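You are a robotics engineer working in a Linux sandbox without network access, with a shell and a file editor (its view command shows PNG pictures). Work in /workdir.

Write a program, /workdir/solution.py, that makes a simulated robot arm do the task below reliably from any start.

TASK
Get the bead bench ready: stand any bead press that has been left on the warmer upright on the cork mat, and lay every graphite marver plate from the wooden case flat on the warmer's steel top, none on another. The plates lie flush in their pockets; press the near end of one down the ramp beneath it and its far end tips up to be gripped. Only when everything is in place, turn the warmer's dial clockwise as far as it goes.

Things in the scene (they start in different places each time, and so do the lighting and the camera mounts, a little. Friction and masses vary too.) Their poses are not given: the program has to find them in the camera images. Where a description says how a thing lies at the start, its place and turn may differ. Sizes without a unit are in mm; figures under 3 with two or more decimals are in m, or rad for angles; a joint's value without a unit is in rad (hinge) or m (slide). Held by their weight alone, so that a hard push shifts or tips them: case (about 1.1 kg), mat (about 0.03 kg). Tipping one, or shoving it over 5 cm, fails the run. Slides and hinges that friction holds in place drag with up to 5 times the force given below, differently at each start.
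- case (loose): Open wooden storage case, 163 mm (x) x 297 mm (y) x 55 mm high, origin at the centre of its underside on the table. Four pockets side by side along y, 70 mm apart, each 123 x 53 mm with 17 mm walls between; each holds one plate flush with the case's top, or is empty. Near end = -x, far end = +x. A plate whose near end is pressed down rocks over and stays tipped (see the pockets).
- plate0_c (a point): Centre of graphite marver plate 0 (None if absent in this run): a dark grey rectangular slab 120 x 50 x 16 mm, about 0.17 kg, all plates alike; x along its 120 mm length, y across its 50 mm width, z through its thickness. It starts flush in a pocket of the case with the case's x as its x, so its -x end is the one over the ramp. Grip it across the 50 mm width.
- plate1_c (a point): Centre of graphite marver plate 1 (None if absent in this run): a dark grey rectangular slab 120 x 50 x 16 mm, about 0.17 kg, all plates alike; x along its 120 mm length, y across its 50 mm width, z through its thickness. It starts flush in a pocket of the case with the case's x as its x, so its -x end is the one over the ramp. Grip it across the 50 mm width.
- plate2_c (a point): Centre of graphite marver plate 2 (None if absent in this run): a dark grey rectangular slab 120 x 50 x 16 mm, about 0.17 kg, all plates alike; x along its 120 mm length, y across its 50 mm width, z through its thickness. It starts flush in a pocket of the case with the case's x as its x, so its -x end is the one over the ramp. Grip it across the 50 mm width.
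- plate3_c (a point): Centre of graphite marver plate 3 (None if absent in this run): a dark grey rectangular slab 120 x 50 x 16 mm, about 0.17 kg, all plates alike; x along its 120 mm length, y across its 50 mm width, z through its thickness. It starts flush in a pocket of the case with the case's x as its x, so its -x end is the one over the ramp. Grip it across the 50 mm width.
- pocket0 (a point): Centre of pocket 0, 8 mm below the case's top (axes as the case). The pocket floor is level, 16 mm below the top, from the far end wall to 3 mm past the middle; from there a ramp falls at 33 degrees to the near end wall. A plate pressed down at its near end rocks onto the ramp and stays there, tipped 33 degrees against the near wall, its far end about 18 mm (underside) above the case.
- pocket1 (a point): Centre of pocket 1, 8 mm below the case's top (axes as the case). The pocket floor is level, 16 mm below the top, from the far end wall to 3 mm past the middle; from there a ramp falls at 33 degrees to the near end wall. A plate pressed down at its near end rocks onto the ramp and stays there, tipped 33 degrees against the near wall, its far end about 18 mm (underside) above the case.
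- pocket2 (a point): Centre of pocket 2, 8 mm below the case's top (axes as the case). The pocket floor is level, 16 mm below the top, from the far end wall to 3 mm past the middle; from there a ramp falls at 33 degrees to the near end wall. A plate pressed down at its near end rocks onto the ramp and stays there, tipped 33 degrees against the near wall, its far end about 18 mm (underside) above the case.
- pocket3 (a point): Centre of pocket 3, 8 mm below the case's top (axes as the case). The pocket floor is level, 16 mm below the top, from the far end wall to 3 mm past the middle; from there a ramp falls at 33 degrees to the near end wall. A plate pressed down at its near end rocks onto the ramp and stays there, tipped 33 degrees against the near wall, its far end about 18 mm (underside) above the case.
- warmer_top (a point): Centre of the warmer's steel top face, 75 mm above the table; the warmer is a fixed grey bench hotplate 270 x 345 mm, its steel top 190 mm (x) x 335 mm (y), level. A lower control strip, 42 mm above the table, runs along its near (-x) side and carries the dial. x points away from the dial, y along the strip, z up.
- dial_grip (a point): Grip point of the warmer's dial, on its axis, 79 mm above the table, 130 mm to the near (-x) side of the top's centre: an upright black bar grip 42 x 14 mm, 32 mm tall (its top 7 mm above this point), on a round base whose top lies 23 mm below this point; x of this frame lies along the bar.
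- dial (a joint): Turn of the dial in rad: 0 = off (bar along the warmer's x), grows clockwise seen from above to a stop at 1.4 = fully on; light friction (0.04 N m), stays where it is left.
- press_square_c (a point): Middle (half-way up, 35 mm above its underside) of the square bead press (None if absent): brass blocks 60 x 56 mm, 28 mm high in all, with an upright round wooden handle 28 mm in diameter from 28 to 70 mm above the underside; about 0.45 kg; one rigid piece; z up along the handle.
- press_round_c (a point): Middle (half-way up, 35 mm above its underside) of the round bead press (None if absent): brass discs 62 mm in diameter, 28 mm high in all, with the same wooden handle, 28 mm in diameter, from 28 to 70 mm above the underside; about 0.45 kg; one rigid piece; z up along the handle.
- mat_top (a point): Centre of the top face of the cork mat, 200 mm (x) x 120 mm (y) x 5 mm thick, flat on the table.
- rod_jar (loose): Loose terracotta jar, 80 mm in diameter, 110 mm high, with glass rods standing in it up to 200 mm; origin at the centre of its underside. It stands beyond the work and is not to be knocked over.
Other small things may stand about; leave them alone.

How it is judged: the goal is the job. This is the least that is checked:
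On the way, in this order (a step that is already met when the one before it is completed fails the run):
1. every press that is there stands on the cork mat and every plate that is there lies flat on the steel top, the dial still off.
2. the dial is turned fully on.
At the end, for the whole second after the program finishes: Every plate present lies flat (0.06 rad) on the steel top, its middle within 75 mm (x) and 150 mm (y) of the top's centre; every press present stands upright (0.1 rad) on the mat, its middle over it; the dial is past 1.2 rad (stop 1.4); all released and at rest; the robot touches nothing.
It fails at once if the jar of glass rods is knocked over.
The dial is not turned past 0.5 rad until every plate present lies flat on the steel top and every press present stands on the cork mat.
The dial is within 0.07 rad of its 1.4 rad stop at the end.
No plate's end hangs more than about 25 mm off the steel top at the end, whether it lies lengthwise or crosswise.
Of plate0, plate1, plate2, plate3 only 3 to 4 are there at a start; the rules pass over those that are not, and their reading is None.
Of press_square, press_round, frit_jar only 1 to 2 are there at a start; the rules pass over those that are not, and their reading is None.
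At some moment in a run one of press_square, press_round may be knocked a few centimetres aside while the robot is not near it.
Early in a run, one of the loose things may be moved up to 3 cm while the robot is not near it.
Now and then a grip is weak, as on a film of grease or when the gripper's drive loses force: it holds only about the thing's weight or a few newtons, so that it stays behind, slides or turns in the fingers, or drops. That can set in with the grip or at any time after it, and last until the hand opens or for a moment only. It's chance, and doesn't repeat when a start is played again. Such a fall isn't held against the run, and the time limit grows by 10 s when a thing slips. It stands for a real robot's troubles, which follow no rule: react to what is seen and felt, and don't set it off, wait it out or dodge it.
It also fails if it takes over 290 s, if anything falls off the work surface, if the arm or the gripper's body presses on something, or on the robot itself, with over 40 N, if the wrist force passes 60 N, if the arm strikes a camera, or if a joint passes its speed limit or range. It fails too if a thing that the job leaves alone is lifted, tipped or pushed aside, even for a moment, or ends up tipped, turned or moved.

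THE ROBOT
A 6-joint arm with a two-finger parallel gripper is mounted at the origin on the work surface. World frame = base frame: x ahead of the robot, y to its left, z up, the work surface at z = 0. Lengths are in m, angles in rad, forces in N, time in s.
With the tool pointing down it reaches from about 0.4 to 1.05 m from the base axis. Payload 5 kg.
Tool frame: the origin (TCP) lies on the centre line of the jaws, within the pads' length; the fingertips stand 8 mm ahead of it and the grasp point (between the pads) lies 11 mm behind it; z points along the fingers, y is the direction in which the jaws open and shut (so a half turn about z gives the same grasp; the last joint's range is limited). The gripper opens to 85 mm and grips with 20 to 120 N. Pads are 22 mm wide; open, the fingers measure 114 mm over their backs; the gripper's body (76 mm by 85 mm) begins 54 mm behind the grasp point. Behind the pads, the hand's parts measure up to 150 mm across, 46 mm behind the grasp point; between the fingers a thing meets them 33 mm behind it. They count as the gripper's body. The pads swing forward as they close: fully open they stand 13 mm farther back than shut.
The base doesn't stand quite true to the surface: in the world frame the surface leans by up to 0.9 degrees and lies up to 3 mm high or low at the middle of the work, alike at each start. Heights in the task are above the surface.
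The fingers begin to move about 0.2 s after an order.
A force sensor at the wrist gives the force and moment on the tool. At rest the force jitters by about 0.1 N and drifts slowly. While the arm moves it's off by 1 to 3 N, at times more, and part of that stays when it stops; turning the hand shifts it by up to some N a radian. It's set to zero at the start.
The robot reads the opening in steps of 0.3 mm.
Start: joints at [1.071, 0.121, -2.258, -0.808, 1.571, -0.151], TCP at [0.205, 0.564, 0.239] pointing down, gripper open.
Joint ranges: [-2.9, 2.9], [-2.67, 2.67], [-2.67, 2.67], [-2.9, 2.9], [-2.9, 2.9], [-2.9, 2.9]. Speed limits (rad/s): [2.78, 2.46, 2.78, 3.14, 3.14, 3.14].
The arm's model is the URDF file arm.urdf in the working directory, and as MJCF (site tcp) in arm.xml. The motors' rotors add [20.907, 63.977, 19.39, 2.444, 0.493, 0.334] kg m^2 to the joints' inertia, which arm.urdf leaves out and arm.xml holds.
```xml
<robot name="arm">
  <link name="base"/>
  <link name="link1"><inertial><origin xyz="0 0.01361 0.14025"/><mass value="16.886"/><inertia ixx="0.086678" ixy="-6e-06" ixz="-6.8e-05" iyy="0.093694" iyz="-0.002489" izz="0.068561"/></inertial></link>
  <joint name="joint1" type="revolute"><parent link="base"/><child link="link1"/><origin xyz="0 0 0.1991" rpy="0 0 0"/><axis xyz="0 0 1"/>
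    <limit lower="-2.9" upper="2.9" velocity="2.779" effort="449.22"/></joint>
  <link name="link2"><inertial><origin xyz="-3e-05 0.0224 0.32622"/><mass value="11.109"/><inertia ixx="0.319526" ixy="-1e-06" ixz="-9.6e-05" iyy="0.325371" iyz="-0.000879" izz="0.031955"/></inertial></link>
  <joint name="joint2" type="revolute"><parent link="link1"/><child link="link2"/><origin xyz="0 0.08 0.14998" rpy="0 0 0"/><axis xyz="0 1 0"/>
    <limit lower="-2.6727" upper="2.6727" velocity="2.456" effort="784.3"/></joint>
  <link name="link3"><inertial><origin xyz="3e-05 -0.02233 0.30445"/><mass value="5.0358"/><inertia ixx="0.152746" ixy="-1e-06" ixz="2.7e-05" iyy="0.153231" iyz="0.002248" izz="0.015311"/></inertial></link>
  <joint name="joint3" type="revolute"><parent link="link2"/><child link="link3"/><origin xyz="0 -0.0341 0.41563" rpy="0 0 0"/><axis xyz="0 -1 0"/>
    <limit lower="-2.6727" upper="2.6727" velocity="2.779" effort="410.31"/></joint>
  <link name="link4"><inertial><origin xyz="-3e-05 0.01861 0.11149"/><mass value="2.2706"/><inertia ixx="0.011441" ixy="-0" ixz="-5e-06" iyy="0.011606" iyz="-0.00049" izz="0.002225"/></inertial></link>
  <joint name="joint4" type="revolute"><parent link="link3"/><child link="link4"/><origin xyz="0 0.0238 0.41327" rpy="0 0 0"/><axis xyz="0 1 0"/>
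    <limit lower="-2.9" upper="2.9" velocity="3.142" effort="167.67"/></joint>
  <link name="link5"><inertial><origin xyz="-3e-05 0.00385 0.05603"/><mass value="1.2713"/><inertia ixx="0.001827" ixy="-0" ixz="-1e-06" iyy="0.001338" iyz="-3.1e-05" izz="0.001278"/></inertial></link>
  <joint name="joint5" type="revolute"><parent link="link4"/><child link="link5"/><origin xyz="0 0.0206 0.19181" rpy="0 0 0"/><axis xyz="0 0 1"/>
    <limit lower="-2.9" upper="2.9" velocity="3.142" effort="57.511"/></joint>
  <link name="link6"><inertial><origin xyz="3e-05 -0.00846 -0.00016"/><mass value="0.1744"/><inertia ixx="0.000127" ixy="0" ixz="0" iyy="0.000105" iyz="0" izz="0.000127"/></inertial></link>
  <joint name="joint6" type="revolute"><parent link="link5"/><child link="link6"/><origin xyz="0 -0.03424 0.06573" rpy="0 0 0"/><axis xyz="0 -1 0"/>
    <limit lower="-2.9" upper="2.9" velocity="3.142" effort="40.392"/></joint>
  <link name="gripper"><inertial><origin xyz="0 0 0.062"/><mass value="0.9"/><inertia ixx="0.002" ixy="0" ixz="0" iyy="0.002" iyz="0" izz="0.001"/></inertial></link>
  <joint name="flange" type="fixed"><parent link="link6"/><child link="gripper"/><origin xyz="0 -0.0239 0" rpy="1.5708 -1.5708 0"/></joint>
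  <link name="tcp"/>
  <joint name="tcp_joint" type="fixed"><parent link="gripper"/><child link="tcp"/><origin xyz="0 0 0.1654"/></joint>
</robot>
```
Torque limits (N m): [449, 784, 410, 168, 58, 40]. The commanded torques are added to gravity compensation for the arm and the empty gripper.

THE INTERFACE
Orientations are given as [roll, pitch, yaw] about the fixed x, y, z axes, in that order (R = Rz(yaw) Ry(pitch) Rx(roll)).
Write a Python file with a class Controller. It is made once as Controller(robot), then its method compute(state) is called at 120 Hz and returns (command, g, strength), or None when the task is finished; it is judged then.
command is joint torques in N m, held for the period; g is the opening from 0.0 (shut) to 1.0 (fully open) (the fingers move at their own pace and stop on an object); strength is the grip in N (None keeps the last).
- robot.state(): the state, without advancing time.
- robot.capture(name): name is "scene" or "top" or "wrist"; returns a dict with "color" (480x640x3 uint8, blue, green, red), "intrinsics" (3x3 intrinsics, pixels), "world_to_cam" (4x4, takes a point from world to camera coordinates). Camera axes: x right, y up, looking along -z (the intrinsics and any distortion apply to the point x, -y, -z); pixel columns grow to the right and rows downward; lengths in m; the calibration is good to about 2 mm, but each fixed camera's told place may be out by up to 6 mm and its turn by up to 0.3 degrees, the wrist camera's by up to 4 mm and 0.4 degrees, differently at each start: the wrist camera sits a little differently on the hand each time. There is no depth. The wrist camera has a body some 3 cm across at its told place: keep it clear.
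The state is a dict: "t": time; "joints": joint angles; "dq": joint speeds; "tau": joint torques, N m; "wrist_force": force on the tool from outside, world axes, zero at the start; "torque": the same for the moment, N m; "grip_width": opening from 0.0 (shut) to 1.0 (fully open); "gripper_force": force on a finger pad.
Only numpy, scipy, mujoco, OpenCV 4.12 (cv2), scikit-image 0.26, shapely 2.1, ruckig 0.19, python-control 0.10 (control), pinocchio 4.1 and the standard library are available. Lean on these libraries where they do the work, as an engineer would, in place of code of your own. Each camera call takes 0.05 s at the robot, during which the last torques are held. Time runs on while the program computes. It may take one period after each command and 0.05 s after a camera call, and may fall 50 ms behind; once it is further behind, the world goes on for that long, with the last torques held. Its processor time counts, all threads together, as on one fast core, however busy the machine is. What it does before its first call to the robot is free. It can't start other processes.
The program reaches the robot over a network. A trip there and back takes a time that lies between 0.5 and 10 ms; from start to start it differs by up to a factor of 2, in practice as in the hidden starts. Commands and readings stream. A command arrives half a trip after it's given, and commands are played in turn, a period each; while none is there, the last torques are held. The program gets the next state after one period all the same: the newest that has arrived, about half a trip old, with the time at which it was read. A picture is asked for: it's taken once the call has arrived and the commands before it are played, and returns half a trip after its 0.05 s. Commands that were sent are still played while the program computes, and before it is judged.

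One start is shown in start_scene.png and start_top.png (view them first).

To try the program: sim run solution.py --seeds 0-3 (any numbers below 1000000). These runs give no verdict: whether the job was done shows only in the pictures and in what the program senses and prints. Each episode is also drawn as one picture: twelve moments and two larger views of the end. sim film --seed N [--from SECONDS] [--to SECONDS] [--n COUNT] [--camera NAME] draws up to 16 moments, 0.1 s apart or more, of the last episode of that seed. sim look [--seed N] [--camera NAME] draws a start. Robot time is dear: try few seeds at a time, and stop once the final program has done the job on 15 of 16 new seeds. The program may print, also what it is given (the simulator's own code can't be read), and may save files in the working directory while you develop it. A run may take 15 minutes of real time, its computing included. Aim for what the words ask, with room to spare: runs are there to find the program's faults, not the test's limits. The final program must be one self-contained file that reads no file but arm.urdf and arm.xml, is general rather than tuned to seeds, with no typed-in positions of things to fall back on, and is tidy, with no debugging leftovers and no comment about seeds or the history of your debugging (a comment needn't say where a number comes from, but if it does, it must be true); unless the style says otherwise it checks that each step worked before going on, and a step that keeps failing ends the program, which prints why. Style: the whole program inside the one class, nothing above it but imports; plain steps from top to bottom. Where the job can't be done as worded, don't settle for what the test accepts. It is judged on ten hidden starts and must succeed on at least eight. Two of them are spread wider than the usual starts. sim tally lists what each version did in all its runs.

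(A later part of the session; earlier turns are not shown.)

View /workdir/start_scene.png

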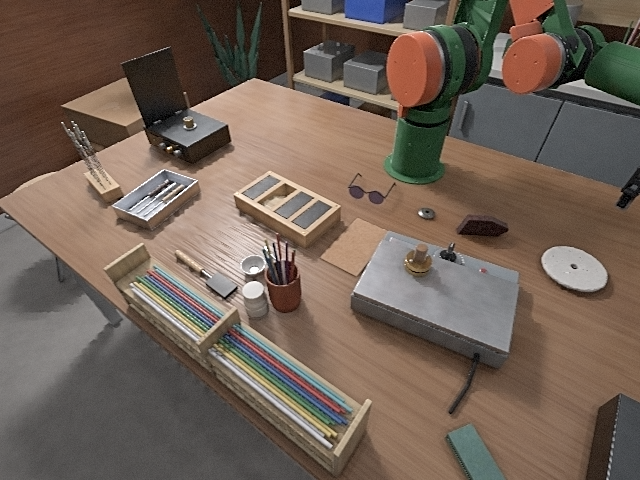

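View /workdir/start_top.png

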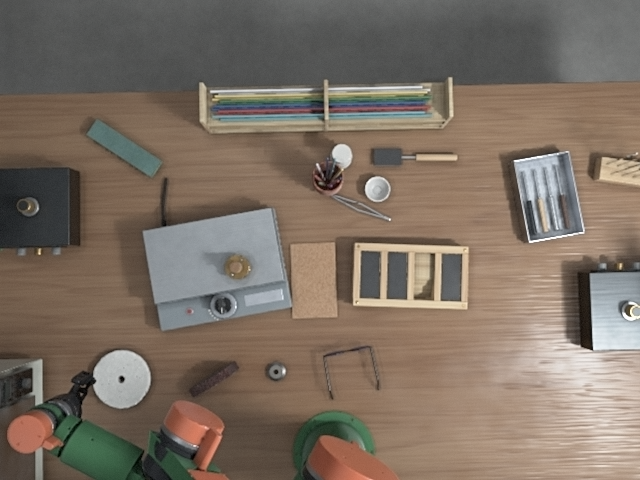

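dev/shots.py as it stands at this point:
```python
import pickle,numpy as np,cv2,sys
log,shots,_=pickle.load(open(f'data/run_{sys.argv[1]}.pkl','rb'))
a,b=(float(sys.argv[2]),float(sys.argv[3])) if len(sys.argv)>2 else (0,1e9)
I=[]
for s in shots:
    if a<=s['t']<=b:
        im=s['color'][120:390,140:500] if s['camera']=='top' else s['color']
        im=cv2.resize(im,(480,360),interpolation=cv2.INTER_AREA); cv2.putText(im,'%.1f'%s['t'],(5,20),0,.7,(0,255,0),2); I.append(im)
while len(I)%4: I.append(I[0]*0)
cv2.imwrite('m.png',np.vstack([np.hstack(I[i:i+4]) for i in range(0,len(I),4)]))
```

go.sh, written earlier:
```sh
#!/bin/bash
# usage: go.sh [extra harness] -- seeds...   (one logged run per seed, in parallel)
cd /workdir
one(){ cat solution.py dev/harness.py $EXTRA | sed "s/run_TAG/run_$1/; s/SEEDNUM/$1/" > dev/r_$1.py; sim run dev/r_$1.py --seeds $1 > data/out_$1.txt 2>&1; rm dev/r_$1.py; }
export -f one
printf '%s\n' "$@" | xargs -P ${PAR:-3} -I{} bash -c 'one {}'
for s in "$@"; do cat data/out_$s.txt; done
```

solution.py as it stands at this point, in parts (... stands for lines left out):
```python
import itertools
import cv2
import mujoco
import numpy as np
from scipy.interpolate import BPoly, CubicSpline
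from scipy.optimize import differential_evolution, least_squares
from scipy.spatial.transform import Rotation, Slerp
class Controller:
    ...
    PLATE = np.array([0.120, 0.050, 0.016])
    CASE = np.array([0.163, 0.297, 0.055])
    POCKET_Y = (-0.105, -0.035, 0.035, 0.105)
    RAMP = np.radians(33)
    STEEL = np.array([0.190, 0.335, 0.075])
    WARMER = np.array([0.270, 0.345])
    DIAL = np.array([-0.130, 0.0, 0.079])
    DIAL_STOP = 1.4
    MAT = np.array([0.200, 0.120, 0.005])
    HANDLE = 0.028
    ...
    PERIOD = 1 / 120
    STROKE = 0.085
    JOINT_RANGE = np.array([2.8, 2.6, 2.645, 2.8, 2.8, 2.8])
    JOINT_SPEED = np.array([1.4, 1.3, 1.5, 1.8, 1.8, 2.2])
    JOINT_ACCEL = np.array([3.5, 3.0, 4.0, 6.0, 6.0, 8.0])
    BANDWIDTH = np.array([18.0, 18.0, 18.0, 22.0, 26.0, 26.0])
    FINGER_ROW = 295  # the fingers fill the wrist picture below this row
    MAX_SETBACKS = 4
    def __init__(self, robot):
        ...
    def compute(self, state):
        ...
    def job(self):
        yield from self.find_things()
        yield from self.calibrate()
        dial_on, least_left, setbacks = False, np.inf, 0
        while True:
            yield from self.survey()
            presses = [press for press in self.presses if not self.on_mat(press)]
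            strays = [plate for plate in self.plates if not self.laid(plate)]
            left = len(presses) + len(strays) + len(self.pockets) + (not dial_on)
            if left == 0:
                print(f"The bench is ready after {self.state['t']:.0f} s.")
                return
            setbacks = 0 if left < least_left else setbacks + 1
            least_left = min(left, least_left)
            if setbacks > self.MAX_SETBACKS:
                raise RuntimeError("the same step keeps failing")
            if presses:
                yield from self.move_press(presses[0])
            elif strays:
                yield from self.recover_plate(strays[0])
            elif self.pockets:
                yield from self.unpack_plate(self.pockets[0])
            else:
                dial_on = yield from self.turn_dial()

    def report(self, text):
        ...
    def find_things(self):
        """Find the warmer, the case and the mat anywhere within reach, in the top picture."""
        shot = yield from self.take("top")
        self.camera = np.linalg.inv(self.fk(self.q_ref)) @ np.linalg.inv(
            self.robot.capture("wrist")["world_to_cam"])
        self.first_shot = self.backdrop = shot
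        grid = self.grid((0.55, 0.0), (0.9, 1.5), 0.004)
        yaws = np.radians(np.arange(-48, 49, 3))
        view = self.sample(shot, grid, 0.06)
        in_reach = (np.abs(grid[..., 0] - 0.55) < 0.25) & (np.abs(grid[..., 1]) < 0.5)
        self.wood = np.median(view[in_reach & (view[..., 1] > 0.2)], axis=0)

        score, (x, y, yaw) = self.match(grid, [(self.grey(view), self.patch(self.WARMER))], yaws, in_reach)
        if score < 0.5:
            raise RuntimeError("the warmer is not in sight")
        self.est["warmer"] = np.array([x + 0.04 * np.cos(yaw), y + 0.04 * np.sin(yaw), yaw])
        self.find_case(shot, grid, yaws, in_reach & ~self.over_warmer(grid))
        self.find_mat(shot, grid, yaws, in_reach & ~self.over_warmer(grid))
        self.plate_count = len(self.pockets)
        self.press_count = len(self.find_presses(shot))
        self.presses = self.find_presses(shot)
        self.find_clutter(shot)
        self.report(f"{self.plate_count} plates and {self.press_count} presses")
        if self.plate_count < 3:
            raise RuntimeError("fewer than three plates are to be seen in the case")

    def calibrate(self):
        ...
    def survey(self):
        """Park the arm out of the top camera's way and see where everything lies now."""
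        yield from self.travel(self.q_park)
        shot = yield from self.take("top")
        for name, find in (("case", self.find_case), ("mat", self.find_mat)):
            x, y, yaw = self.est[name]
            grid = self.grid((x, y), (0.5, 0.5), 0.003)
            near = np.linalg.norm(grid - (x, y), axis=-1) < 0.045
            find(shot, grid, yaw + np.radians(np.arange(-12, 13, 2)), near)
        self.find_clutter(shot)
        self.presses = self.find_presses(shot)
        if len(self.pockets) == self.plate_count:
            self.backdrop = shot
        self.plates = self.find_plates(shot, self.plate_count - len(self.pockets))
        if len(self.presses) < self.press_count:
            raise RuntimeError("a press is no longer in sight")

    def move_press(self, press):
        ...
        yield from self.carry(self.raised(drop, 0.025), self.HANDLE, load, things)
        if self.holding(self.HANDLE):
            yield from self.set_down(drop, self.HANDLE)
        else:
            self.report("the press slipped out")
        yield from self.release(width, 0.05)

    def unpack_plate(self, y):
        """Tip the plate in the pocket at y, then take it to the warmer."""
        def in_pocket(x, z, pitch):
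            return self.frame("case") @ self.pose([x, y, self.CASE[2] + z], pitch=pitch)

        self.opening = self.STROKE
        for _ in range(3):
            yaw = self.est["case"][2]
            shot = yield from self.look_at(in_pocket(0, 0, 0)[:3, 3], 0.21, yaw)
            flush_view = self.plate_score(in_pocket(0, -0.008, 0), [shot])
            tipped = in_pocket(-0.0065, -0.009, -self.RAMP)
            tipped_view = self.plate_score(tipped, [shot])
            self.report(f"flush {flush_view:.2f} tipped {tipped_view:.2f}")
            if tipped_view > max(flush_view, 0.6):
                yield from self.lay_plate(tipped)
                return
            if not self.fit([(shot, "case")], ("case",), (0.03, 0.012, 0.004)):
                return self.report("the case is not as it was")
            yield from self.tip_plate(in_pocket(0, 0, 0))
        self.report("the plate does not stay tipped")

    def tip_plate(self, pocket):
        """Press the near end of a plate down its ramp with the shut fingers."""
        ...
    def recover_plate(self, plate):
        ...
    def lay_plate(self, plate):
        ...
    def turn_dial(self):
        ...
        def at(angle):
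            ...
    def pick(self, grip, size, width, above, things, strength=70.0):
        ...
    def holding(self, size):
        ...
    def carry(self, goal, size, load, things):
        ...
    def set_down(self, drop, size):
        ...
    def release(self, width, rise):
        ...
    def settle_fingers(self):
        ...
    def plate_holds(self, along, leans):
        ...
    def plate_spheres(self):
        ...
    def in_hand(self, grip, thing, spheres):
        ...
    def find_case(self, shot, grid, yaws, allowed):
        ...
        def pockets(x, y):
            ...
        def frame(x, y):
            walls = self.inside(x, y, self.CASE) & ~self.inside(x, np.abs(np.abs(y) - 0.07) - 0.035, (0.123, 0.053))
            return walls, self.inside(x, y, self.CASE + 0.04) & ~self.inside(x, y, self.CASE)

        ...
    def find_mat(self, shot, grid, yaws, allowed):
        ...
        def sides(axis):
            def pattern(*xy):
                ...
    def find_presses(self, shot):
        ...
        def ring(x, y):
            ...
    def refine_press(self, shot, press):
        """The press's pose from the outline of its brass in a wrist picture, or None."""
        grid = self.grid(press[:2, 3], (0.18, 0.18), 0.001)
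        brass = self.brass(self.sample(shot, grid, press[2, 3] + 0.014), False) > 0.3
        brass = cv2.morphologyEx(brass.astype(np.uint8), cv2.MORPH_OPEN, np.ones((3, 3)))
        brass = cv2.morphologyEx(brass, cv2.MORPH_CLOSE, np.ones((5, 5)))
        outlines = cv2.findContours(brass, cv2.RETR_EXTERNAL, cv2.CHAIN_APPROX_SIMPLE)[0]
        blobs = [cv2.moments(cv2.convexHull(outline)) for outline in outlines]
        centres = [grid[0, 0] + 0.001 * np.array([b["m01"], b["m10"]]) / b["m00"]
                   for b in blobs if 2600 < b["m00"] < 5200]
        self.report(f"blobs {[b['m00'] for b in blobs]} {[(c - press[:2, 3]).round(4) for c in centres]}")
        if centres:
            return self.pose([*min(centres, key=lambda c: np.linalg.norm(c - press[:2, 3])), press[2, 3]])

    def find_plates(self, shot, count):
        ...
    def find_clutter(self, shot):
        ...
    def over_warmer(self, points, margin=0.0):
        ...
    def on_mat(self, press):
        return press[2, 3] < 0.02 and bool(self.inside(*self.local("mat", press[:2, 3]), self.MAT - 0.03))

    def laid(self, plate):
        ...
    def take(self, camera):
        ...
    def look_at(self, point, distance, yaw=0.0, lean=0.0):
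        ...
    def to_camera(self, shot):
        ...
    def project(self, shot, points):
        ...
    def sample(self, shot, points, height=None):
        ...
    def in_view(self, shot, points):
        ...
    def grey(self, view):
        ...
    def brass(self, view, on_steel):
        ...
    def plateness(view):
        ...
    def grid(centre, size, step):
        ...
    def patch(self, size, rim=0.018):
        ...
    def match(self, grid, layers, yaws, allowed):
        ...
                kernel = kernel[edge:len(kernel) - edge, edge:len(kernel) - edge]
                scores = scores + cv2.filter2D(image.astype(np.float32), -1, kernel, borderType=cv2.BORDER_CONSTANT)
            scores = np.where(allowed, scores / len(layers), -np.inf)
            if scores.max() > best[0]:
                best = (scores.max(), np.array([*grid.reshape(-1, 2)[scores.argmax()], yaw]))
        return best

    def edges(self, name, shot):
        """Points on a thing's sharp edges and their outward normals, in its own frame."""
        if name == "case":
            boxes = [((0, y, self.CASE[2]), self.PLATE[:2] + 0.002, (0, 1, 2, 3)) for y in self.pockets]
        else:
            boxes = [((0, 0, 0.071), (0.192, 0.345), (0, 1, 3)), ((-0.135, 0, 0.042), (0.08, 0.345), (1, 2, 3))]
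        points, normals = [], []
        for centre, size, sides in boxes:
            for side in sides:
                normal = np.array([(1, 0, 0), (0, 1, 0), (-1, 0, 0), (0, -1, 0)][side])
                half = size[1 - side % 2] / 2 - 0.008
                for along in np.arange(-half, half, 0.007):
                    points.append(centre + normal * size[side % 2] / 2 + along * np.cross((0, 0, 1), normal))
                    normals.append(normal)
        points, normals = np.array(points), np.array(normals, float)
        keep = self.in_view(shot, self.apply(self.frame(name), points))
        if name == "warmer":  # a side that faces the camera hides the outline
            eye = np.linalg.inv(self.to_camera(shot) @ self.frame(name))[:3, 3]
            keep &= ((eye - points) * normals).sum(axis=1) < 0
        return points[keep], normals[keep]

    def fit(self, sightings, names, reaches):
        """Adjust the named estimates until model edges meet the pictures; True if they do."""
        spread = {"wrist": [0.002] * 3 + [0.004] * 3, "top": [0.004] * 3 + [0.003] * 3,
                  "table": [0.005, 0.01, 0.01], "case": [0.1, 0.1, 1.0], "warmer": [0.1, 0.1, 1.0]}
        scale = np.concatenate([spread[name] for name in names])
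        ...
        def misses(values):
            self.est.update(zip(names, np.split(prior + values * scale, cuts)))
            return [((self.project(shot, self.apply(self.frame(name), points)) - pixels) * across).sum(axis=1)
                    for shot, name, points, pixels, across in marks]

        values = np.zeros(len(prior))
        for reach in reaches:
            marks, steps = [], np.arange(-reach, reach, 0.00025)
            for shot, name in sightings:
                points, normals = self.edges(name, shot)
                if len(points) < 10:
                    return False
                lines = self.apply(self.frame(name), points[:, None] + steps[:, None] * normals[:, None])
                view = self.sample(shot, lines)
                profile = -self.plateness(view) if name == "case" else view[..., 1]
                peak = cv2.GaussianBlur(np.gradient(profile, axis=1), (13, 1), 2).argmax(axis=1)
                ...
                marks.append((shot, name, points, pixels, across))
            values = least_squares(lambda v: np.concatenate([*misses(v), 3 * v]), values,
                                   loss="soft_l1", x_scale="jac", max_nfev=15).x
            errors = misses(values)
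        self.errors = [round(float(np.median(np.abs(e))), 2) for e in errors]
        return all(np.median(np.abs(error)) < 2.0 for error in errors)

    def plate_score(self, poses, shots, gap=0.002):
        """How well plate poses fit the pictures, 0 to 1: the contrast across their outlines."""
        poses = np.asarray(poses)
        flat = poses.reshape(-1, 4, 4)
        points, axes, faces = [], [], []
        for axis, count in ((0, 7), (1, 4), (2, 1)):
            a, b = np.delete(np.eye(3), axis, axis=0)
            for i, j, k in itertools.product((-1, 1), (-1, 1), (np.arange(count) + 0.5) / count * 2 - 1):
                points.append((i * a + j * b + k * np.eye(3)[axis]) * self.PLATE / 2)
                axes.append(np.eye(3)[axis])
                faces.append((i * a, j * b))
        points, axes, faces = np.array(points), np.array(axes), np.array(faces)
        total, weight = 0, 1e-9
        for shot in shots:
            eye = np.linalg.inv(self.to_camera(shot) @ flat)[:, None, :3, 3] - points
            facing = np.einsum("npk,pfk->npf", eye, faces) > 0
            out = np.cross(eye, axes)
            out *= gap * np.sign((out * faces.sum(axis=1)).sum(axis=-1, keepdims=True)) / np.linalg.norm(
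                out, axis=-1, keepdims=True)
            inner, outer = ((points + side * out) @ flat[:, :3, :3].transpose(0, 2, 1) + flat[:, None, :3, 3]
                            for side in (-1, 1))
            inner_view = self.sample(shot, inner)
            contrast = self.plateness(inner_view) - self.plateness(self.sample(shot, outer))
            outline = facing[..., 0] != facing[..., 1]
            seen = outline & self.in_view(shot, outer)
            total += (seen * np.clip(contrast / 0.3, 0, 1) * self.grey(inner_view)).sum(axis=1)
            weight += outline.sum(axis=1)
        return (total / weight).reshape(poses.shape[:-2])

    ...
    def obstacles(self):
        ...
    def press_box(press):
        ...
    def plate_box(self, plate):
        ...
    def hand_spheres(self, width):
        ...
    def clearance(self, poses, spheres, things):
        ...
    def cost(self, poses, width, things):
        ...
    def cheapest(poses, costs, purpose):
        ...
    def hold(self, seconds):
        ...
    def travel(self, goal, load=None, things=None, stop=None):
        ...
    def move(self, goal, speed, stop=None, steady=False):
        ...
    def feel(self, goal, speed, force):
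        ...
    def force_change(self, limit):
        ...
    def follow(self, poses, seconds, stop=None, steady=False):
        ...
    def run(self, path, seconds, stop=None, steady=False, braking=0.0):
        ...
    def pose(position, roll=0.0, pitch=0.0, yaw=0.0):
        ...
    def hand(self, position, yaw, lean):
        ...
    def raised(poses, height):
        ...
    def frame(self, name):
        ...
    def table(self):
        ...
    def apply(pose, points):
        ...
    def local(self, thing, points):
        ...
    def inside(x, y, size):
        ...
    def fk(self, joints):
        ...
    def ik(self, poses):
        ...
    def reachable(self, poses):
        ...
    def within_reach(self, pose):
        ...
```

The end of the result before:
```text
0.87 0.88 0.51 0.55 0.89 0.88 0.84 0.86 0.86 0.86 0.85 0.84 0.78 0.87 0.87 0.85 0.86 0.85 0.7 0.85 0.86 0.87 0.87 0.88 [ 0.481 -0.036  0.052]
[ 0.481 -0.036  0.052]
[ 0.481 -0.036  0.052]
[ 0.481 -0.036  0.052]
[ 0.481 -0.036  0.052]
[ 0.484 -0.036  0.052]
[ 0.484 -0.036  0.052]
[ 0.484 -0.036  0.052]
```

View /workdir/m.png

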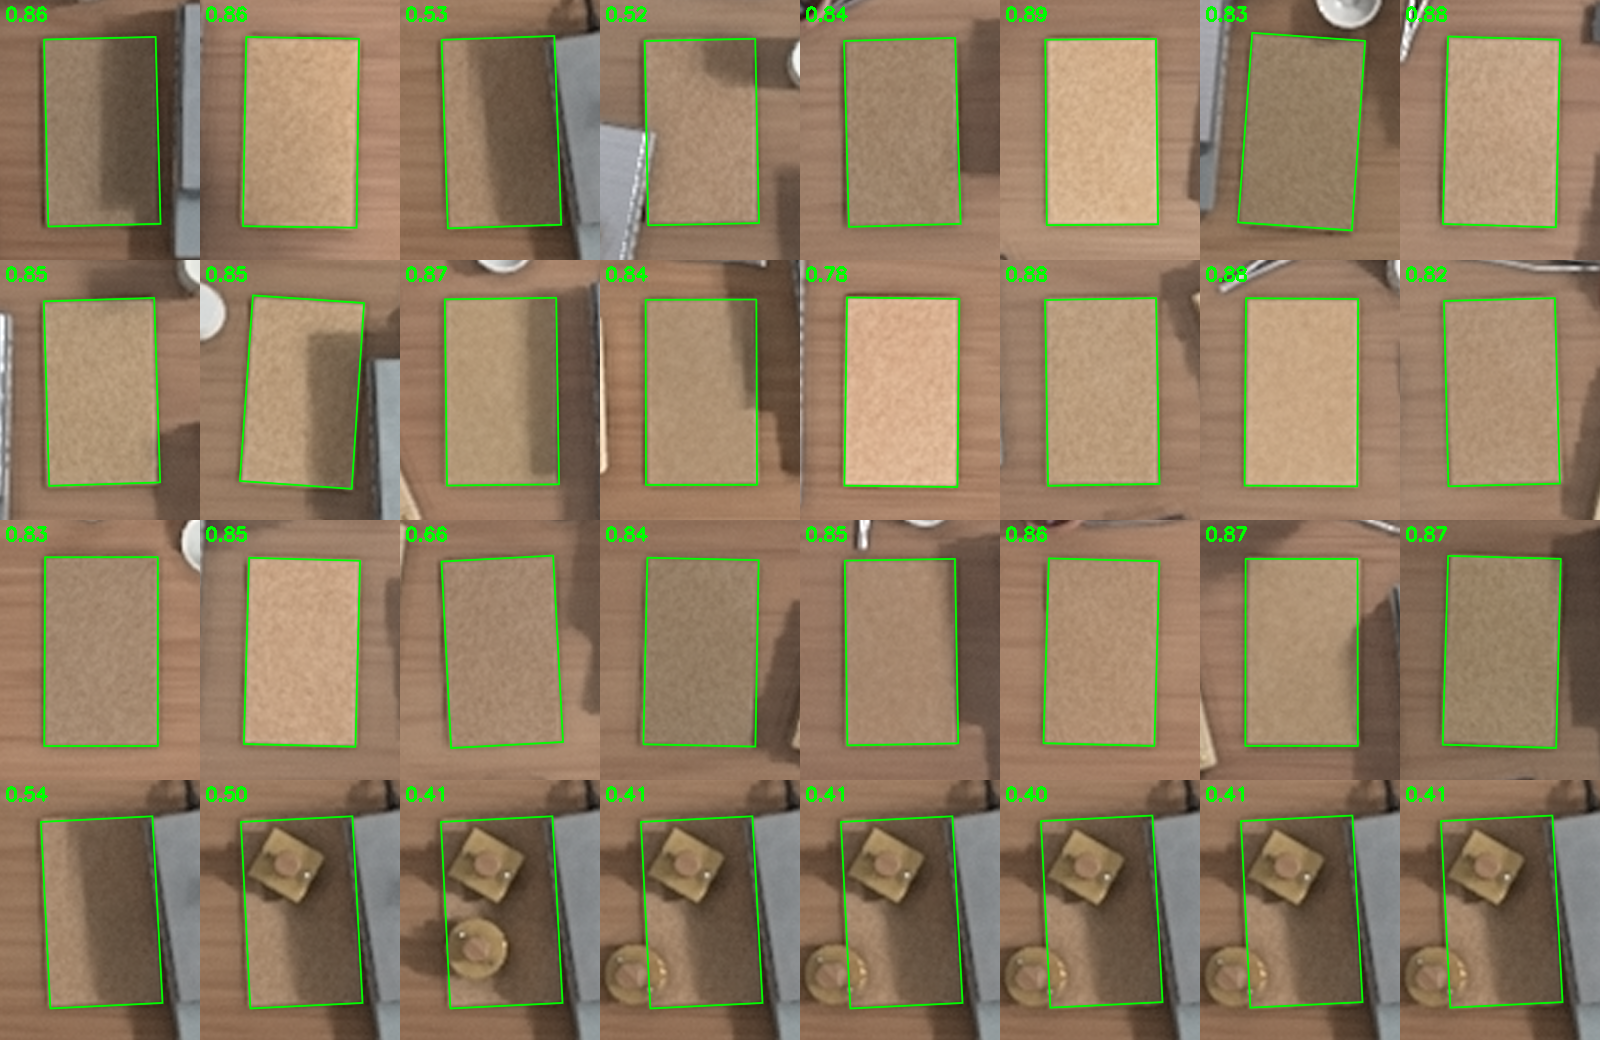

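```bash
cd /workdir; cat > dev/ed.py <<'E'
class Ed:
    def __init__(s): s.s=open('/workdir/solution.py').read()
    def rep(s,a,b):
        assert s.s.count(a)==1,(s.s.count(a),a); s.s=s.s.replace(a,b)
    def fn(s,name,text):
        import re
        a=s.s.index(f"    def {name}(")
        m=re.search(r"\n\n(    def |    @|    # ---)",s.s[a:]); b=a+m.start()+2 if m else len(s.s)
        s.s=s.s[:a]+(text.strip('\n')+"\n\n" if text.strip() else '')+s.s[b:]
    def save(s): open('/workdir/solution.py','w').write(s.s.rstrip('\n')+'\n')
E
cat > /tmp/e.py <<'E'
import sys; sys.path.insert(0,'dev')
from ed import Ed
e=Ed()
e.fn('edges','''
    def edges(self, name, shot):
        """Points on a thing's visible edges, their outward normals, and the colour step across each."""
        if name == "case":
            outlines = [((0, 0, self.CASE[2]), self.CASE, (0, 1, 2, 3), (-0.5, 1, -4))]
            outlines += [((0, y, self.CASE[2]), self.PLATE + 0.002, (0, 1, 2, 3), (1, 2, 0)) for y in self.pockets]
        else:
            outlines = [((0, 0, 0.071), (0.192, 0.345), (0, 1, 3), (0, 1, 0)),
                        ((-0.135, 0, 0.042), (0.08, 0.345), (1, 2, 3), (0, 1, 0))]
        eye, marks = np.linalg.inv(self.to_camera(shot) @ self.frame(name))[:3, 3], []
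        for centre, size, sides, step in outlines:
            for side in sides:
                normal = np.array([(1, 0, 0), (0, 1, 0), (-1, 0, 0), (0, -1, 0)][side])
                middle, half = centre + normal * size[side % 2] / 2, size[1 - side % 2] / 2 - 0.008
                if step[0] <= 0 and (eye - middle) @ normal > 0:
                    continue  # an outer side that faces the camera hides the outline
                marks += [(middle + along * np.array([-normal[1], normal[0], 0]), normal, step)
                          for along in np.arange(-half, half, 0.007)]
        marks = np.array(marks, float)
        return marks[self.in_view(shot, self.apply(self.frame(name), marks[:, 0]))].transpose(1, 0, 2)
''')
e.rep("points, normals = self.edges(name, shot)","points, normals, colours = self.edges(name, shot)")
e.rep('''                view = self.sample(shot, lines)
                profile = -self.plateness(view) if name == "case" else view[..., 1]
''','''                profile = (self.sample(shot, lines) * colours[:, None]).sum(axis=-1)
''')
e.rep("    def plate_score(",'''    def locate_plate(self, guess, spread, shots, generations=25):
        """Score and pose of the best fit within spread (x, y, z, roll, pitch, yaw) of a guess."""
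        spread = np.array(spread)
        free = np.flatnonzero(spread)

        def poses(values):
            shifts = np.zeros((*values.shape[1:], 6))
            shifts[..., free] = values.T
            return guess @ self.pose(shifts[..., :3], *shifts[..., 3:].T)

        def misfit(values):
            return -np.mean([self.plate_score(poses(values), shots, gap) for gap in (0.001, 0.004)], axis=0)

        best = differential_evolution(misfit, np.c_[-spread, spread][free], maxiter=generations, popsize=12,
                                      tol=0.002, polish=False, vectorized=True, updating="deferred", seed=0)
        return -best.fun, poses(best.x)

    def plate_score(''')
e.fn('unpack_plate','''
    def unpack_plate(self, y):
        """Tip the plate in the pocket at y, then take it to the warmer."""
        for attempt in range(3):
            pocket = self.frame("case") @ self.pose([0, y, self.CASE[2]])
            shot = yield from self.look_at(pocket[:3, 3], 0.21, self.est["case"][2])
            if attempt == 0 and not self.fit([(shot, "case")], ("case",), (0.03, 0.012, 0.004)):
                return self.report("the case is not as it was")
            pocket = self.frame("case") @ self.pose([0, y, self.CASE[2]])
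            flush = self.plate_score(pocket @ self.pose([0, 0, -0.008]), [shot], 0.003)
            tipped, plate = self.locate_plate(pocket @ self.pose([-0.008, 0, -0.010], pitch=-self.RAMP),
                                              (0.005, 0.002, 0, 0, 0.03, 0), [shot], 8)
            self.report(f"flush {flush:.2f} tipped {tipped:.2f} {(np.linalg.inv(pocket) @ plate)[:3, 3].round(4)} {self.errors}")
            if tipped > max(flush, 0.6):
                return (yield from self.lay_plate(plate))
            yield from self.tip_plate(pocket)
        self.report("the plate does not stay tipped")
''')
e.rep('''        for name, find in (("case", self.find_case), ("mat", self.find_mat)):
''','''        self.presses = self.find_presses(shot)
        for name, find in (("case", self.find_case), ("mat", self.find_mat)):
''')
e.rep('''        self.find_clutter(shot)
        self.presses = self.find_presses(shot)
        if len''','''        self.find_clutter(shot)
        if len''')
e.rep("self.MAT - 0.03))","self.MAT - 0.044))")
e.rep('''        brass = self.brass(self.sample(shot, grid, press[2, 3] + 0.014), False) > 0.3
''','''        view, distance = self.sample(shot, grid, press[2, 3] + 0.014), np.hypot(*self.local(press, grid))
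        yellow = cv2.blur(view[..., 2], (3, 3))
        levels = np.percentile(yellow[distance < 0.035], 75), np.percentile(yellow[distance > 0.05], 70)
        brass = (yellow > np.mean(levels)) & (self.grey(view) < 0.5)
''')
e.rep("""            return walls, self.inside(x, y, self.CASE + 0.04) & ~self.inside(x, y, self.CASE)""","""            return walls, self.inside(x, y, self.CASE + 0.06) & ~self.inside(x, y, self.CASE + 0.024)""")
e.save()
E
python /tmp/e.py; time dev/go.sh 0; python dev/shots.py 0 12 200
```

View /workdir/m.png

```text
seed 0: ran (174.57 s, 3.96 s of it while the program computed)
  peaks (forces smoothed over 0.04 s; joint_speed as a share of its limit): {'wrist_N': 22.18, 'joint_speed': 0.7}
  printed:
    0.2 s: 4 plates and 1 presses
    9.3 s: calib [0.5, 0.54, 0.37, 0.42, 0.59] {'wrist': [-0.0, -1.2, 1.7, -4.0, -1.8, -3.4], 'table': [2.1, 7.2, 8.5]}
    13.4 s: survey pockets [-0.105, -0.035, 0.035, 0.105] scores [0.95, 0.09] presses [[19.0, -231.0]] plates []
    17.4 s: blobs [3871.5] [array([ 0.0017, -0.0027])]
    24.9 s: set down -1.9
    28.9 s: survey pockets [-0.105, -0.035, 0.035, 0.105] scores [0.98, 0.12] presses [[0.0, 1.0]] plates []
    31.3 s: flush 1.00 tipped 0.51 [-0.0086  0.0006 -0.0104] [0.66]
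    34.4 s: pressed -17.3
    36.0 s: flush 0.21 tipped 0.57 [-0.0096  0.0007 -0.011 ] [0.66]
    39.1 s: pressed -17.3
    40.8 s: flush 0.21 tipped 0.58 [-0.0096  0.0009 -0.011 ] [0.66]
    43.9 s: pressed -17.3
    44.7 s: the plate does not stay tipped
    46.8 s: survey pockets [-0.105, -0.035, 0.035, 0.105] scores [0.98, 0.12] presses [[0.0, 1.0]] plates []
    49.2 s: flush 0.24 tipped 0.59 [-0.01    0.0007 -0.0113] [0.62]
    52.3 s: pressed -17.0
    53.9 s: flush 0.20 tipped 0.61 [-0.0098  0.0008 -0.0112] [0.62]
    61.5 s: set down 6.4
    66.5 s: survey pockets [-0.035, 0.035, 0.105] scores [0.99, 0.14, 0.51] presses [[13.0, -44.0]] plates [[-53.0, -60.0]]
    70.0 s: blobs [4237.0] [array([-0.0011, -0.0047])]
    78.2 s: set down 0.2
    81.9 s: survey pockets [-0.035, 0.035, 0.105] scores [0.98, 0.15, 0.51] presses [[0.0, 4.0]] plates [[-53.0, -60.0]]
    84.1 s: flush 1.00 tipped 0.46 [-0.0094 -0.0004 -0.0109] [0.85]
    87.4 s: pressed -17.2
    89.1 s: flush 0.25 tipped 0.55 [-0.0095  0.0006 -0.011 ] [0.85]
    92.3 s: pressed -17.2
    94.0 s: flush 0.26 tipped 0.55 [-0.01   -0.0003 -0.0113] [0.85]
    97.3 s: pressed -17.2
    98.0 s: the plate does not stay tipped
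    100.0 s: survey pockets [-0.035, 0.035, 0.105] scores [0.98, 0.15, 0.51] presses [[0.0, 4.0]] plates [[-53.0, -60.0]]
    102.2 s: flush 0.28 tipped 0.56 [-0.0101 -0.0005 -0.0113] [0.84]
    105.4 s: pressed -17.3
    107.2 s: flush 0.25 tipped 0.55 [-0.0092  0.0003 -0.0108] [0.84]
    110.4 s: pressed -17.3
    112.1 s: flush 0.25 tipped 0.55 [-0.0089  0.0004 -0.0106] [0.84]
    115.4 s: pressed -17.3
    116.1 s: the plate does not stay tipped
    118.0 s: survey pockets [-0.035, 0.035, 0.105] scores [0.98, 0.16, 0.51] presses [[0.0, 4.0]] plates [[-53.0, -60.0]]
    120.3 s: flush 0.27 tipped 0.55 [-0.0084 -0.0011 -0.0103] [0.79]
    123.5 s: pressed -17.3
    125.3 s: flush 0.25 tipped 0.55 [-0.009  -0.0014 -0.0107] [0.79]
    128.5 s: pressed -17.3
    130.2 s: flush 0.25 tipped 0.54 [-0.0092  0.0005 -0.0108] [0.79]
    133.5 s: pressed -17.3
    134.2 s: the plate does not stay tipped
    136.1 s: survey pockets [-0.035, 0.035, 0.105] scores [0.98, 0.15, 0.51] presses [[0.0, 4.0]] plates [[-53.0, -60.0]]
    138.4 s: flush 0.26 tipped 0.56 [-0.009  -0.0008 -0.0106] [0.86]
    141.6 s: pressed -17.3
    143.4 s: flush 0.24 tipped 0.56 [-0.0094  0.0004 -0.0109] [0.86]
    146.6 s: pressed -17.3
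    148.3 s: flush 0.24 tipped 0.55 [-0.0088 -0.0013 -0.0105] [0.86]
    151.6 s: pressed -17.3
    152.4 s: the plate does not stay tipped
    154.3 s: survey pockets [-0.035, 0.035, 0.105] scores [0.98, 0.15, 0.51] presses [[0.0, 4.0]] plates [[-53.0, -60.0]]
    156.5 s: flush 0.27 tipped 0.57 [-0.009  -0.0006 -0.0107] [0.78]
    159.7 s: pressed -17.3
    161.4 s: flush 0.26 tipped 0.56 [-0.0092 -0.0011 -0.0108] [0.78]
    164.7 s: pressed -17.3
    166.4 s: flush 0.26 tipped 0.55 [-0.0084 -0.0005 -0.0103] [0.78]
    169.7 s: pressed -17.3
    170.4 s: the plate does not stay tipped
    172.3 s: survey pockets [-0.035, 0.035, 0.105] scores [0.98, 0.15, 0.51] presses [[0.0, 4.0]] plates [[-53.0, -60.0]]
    Stopped at 172 s: the same step keeps failing
seed 0 drawn, picture: /workdir/pics/film_28_0.png
1 run

real	4m5.976s
user	0m0.043s
sys	0m0.011s
```

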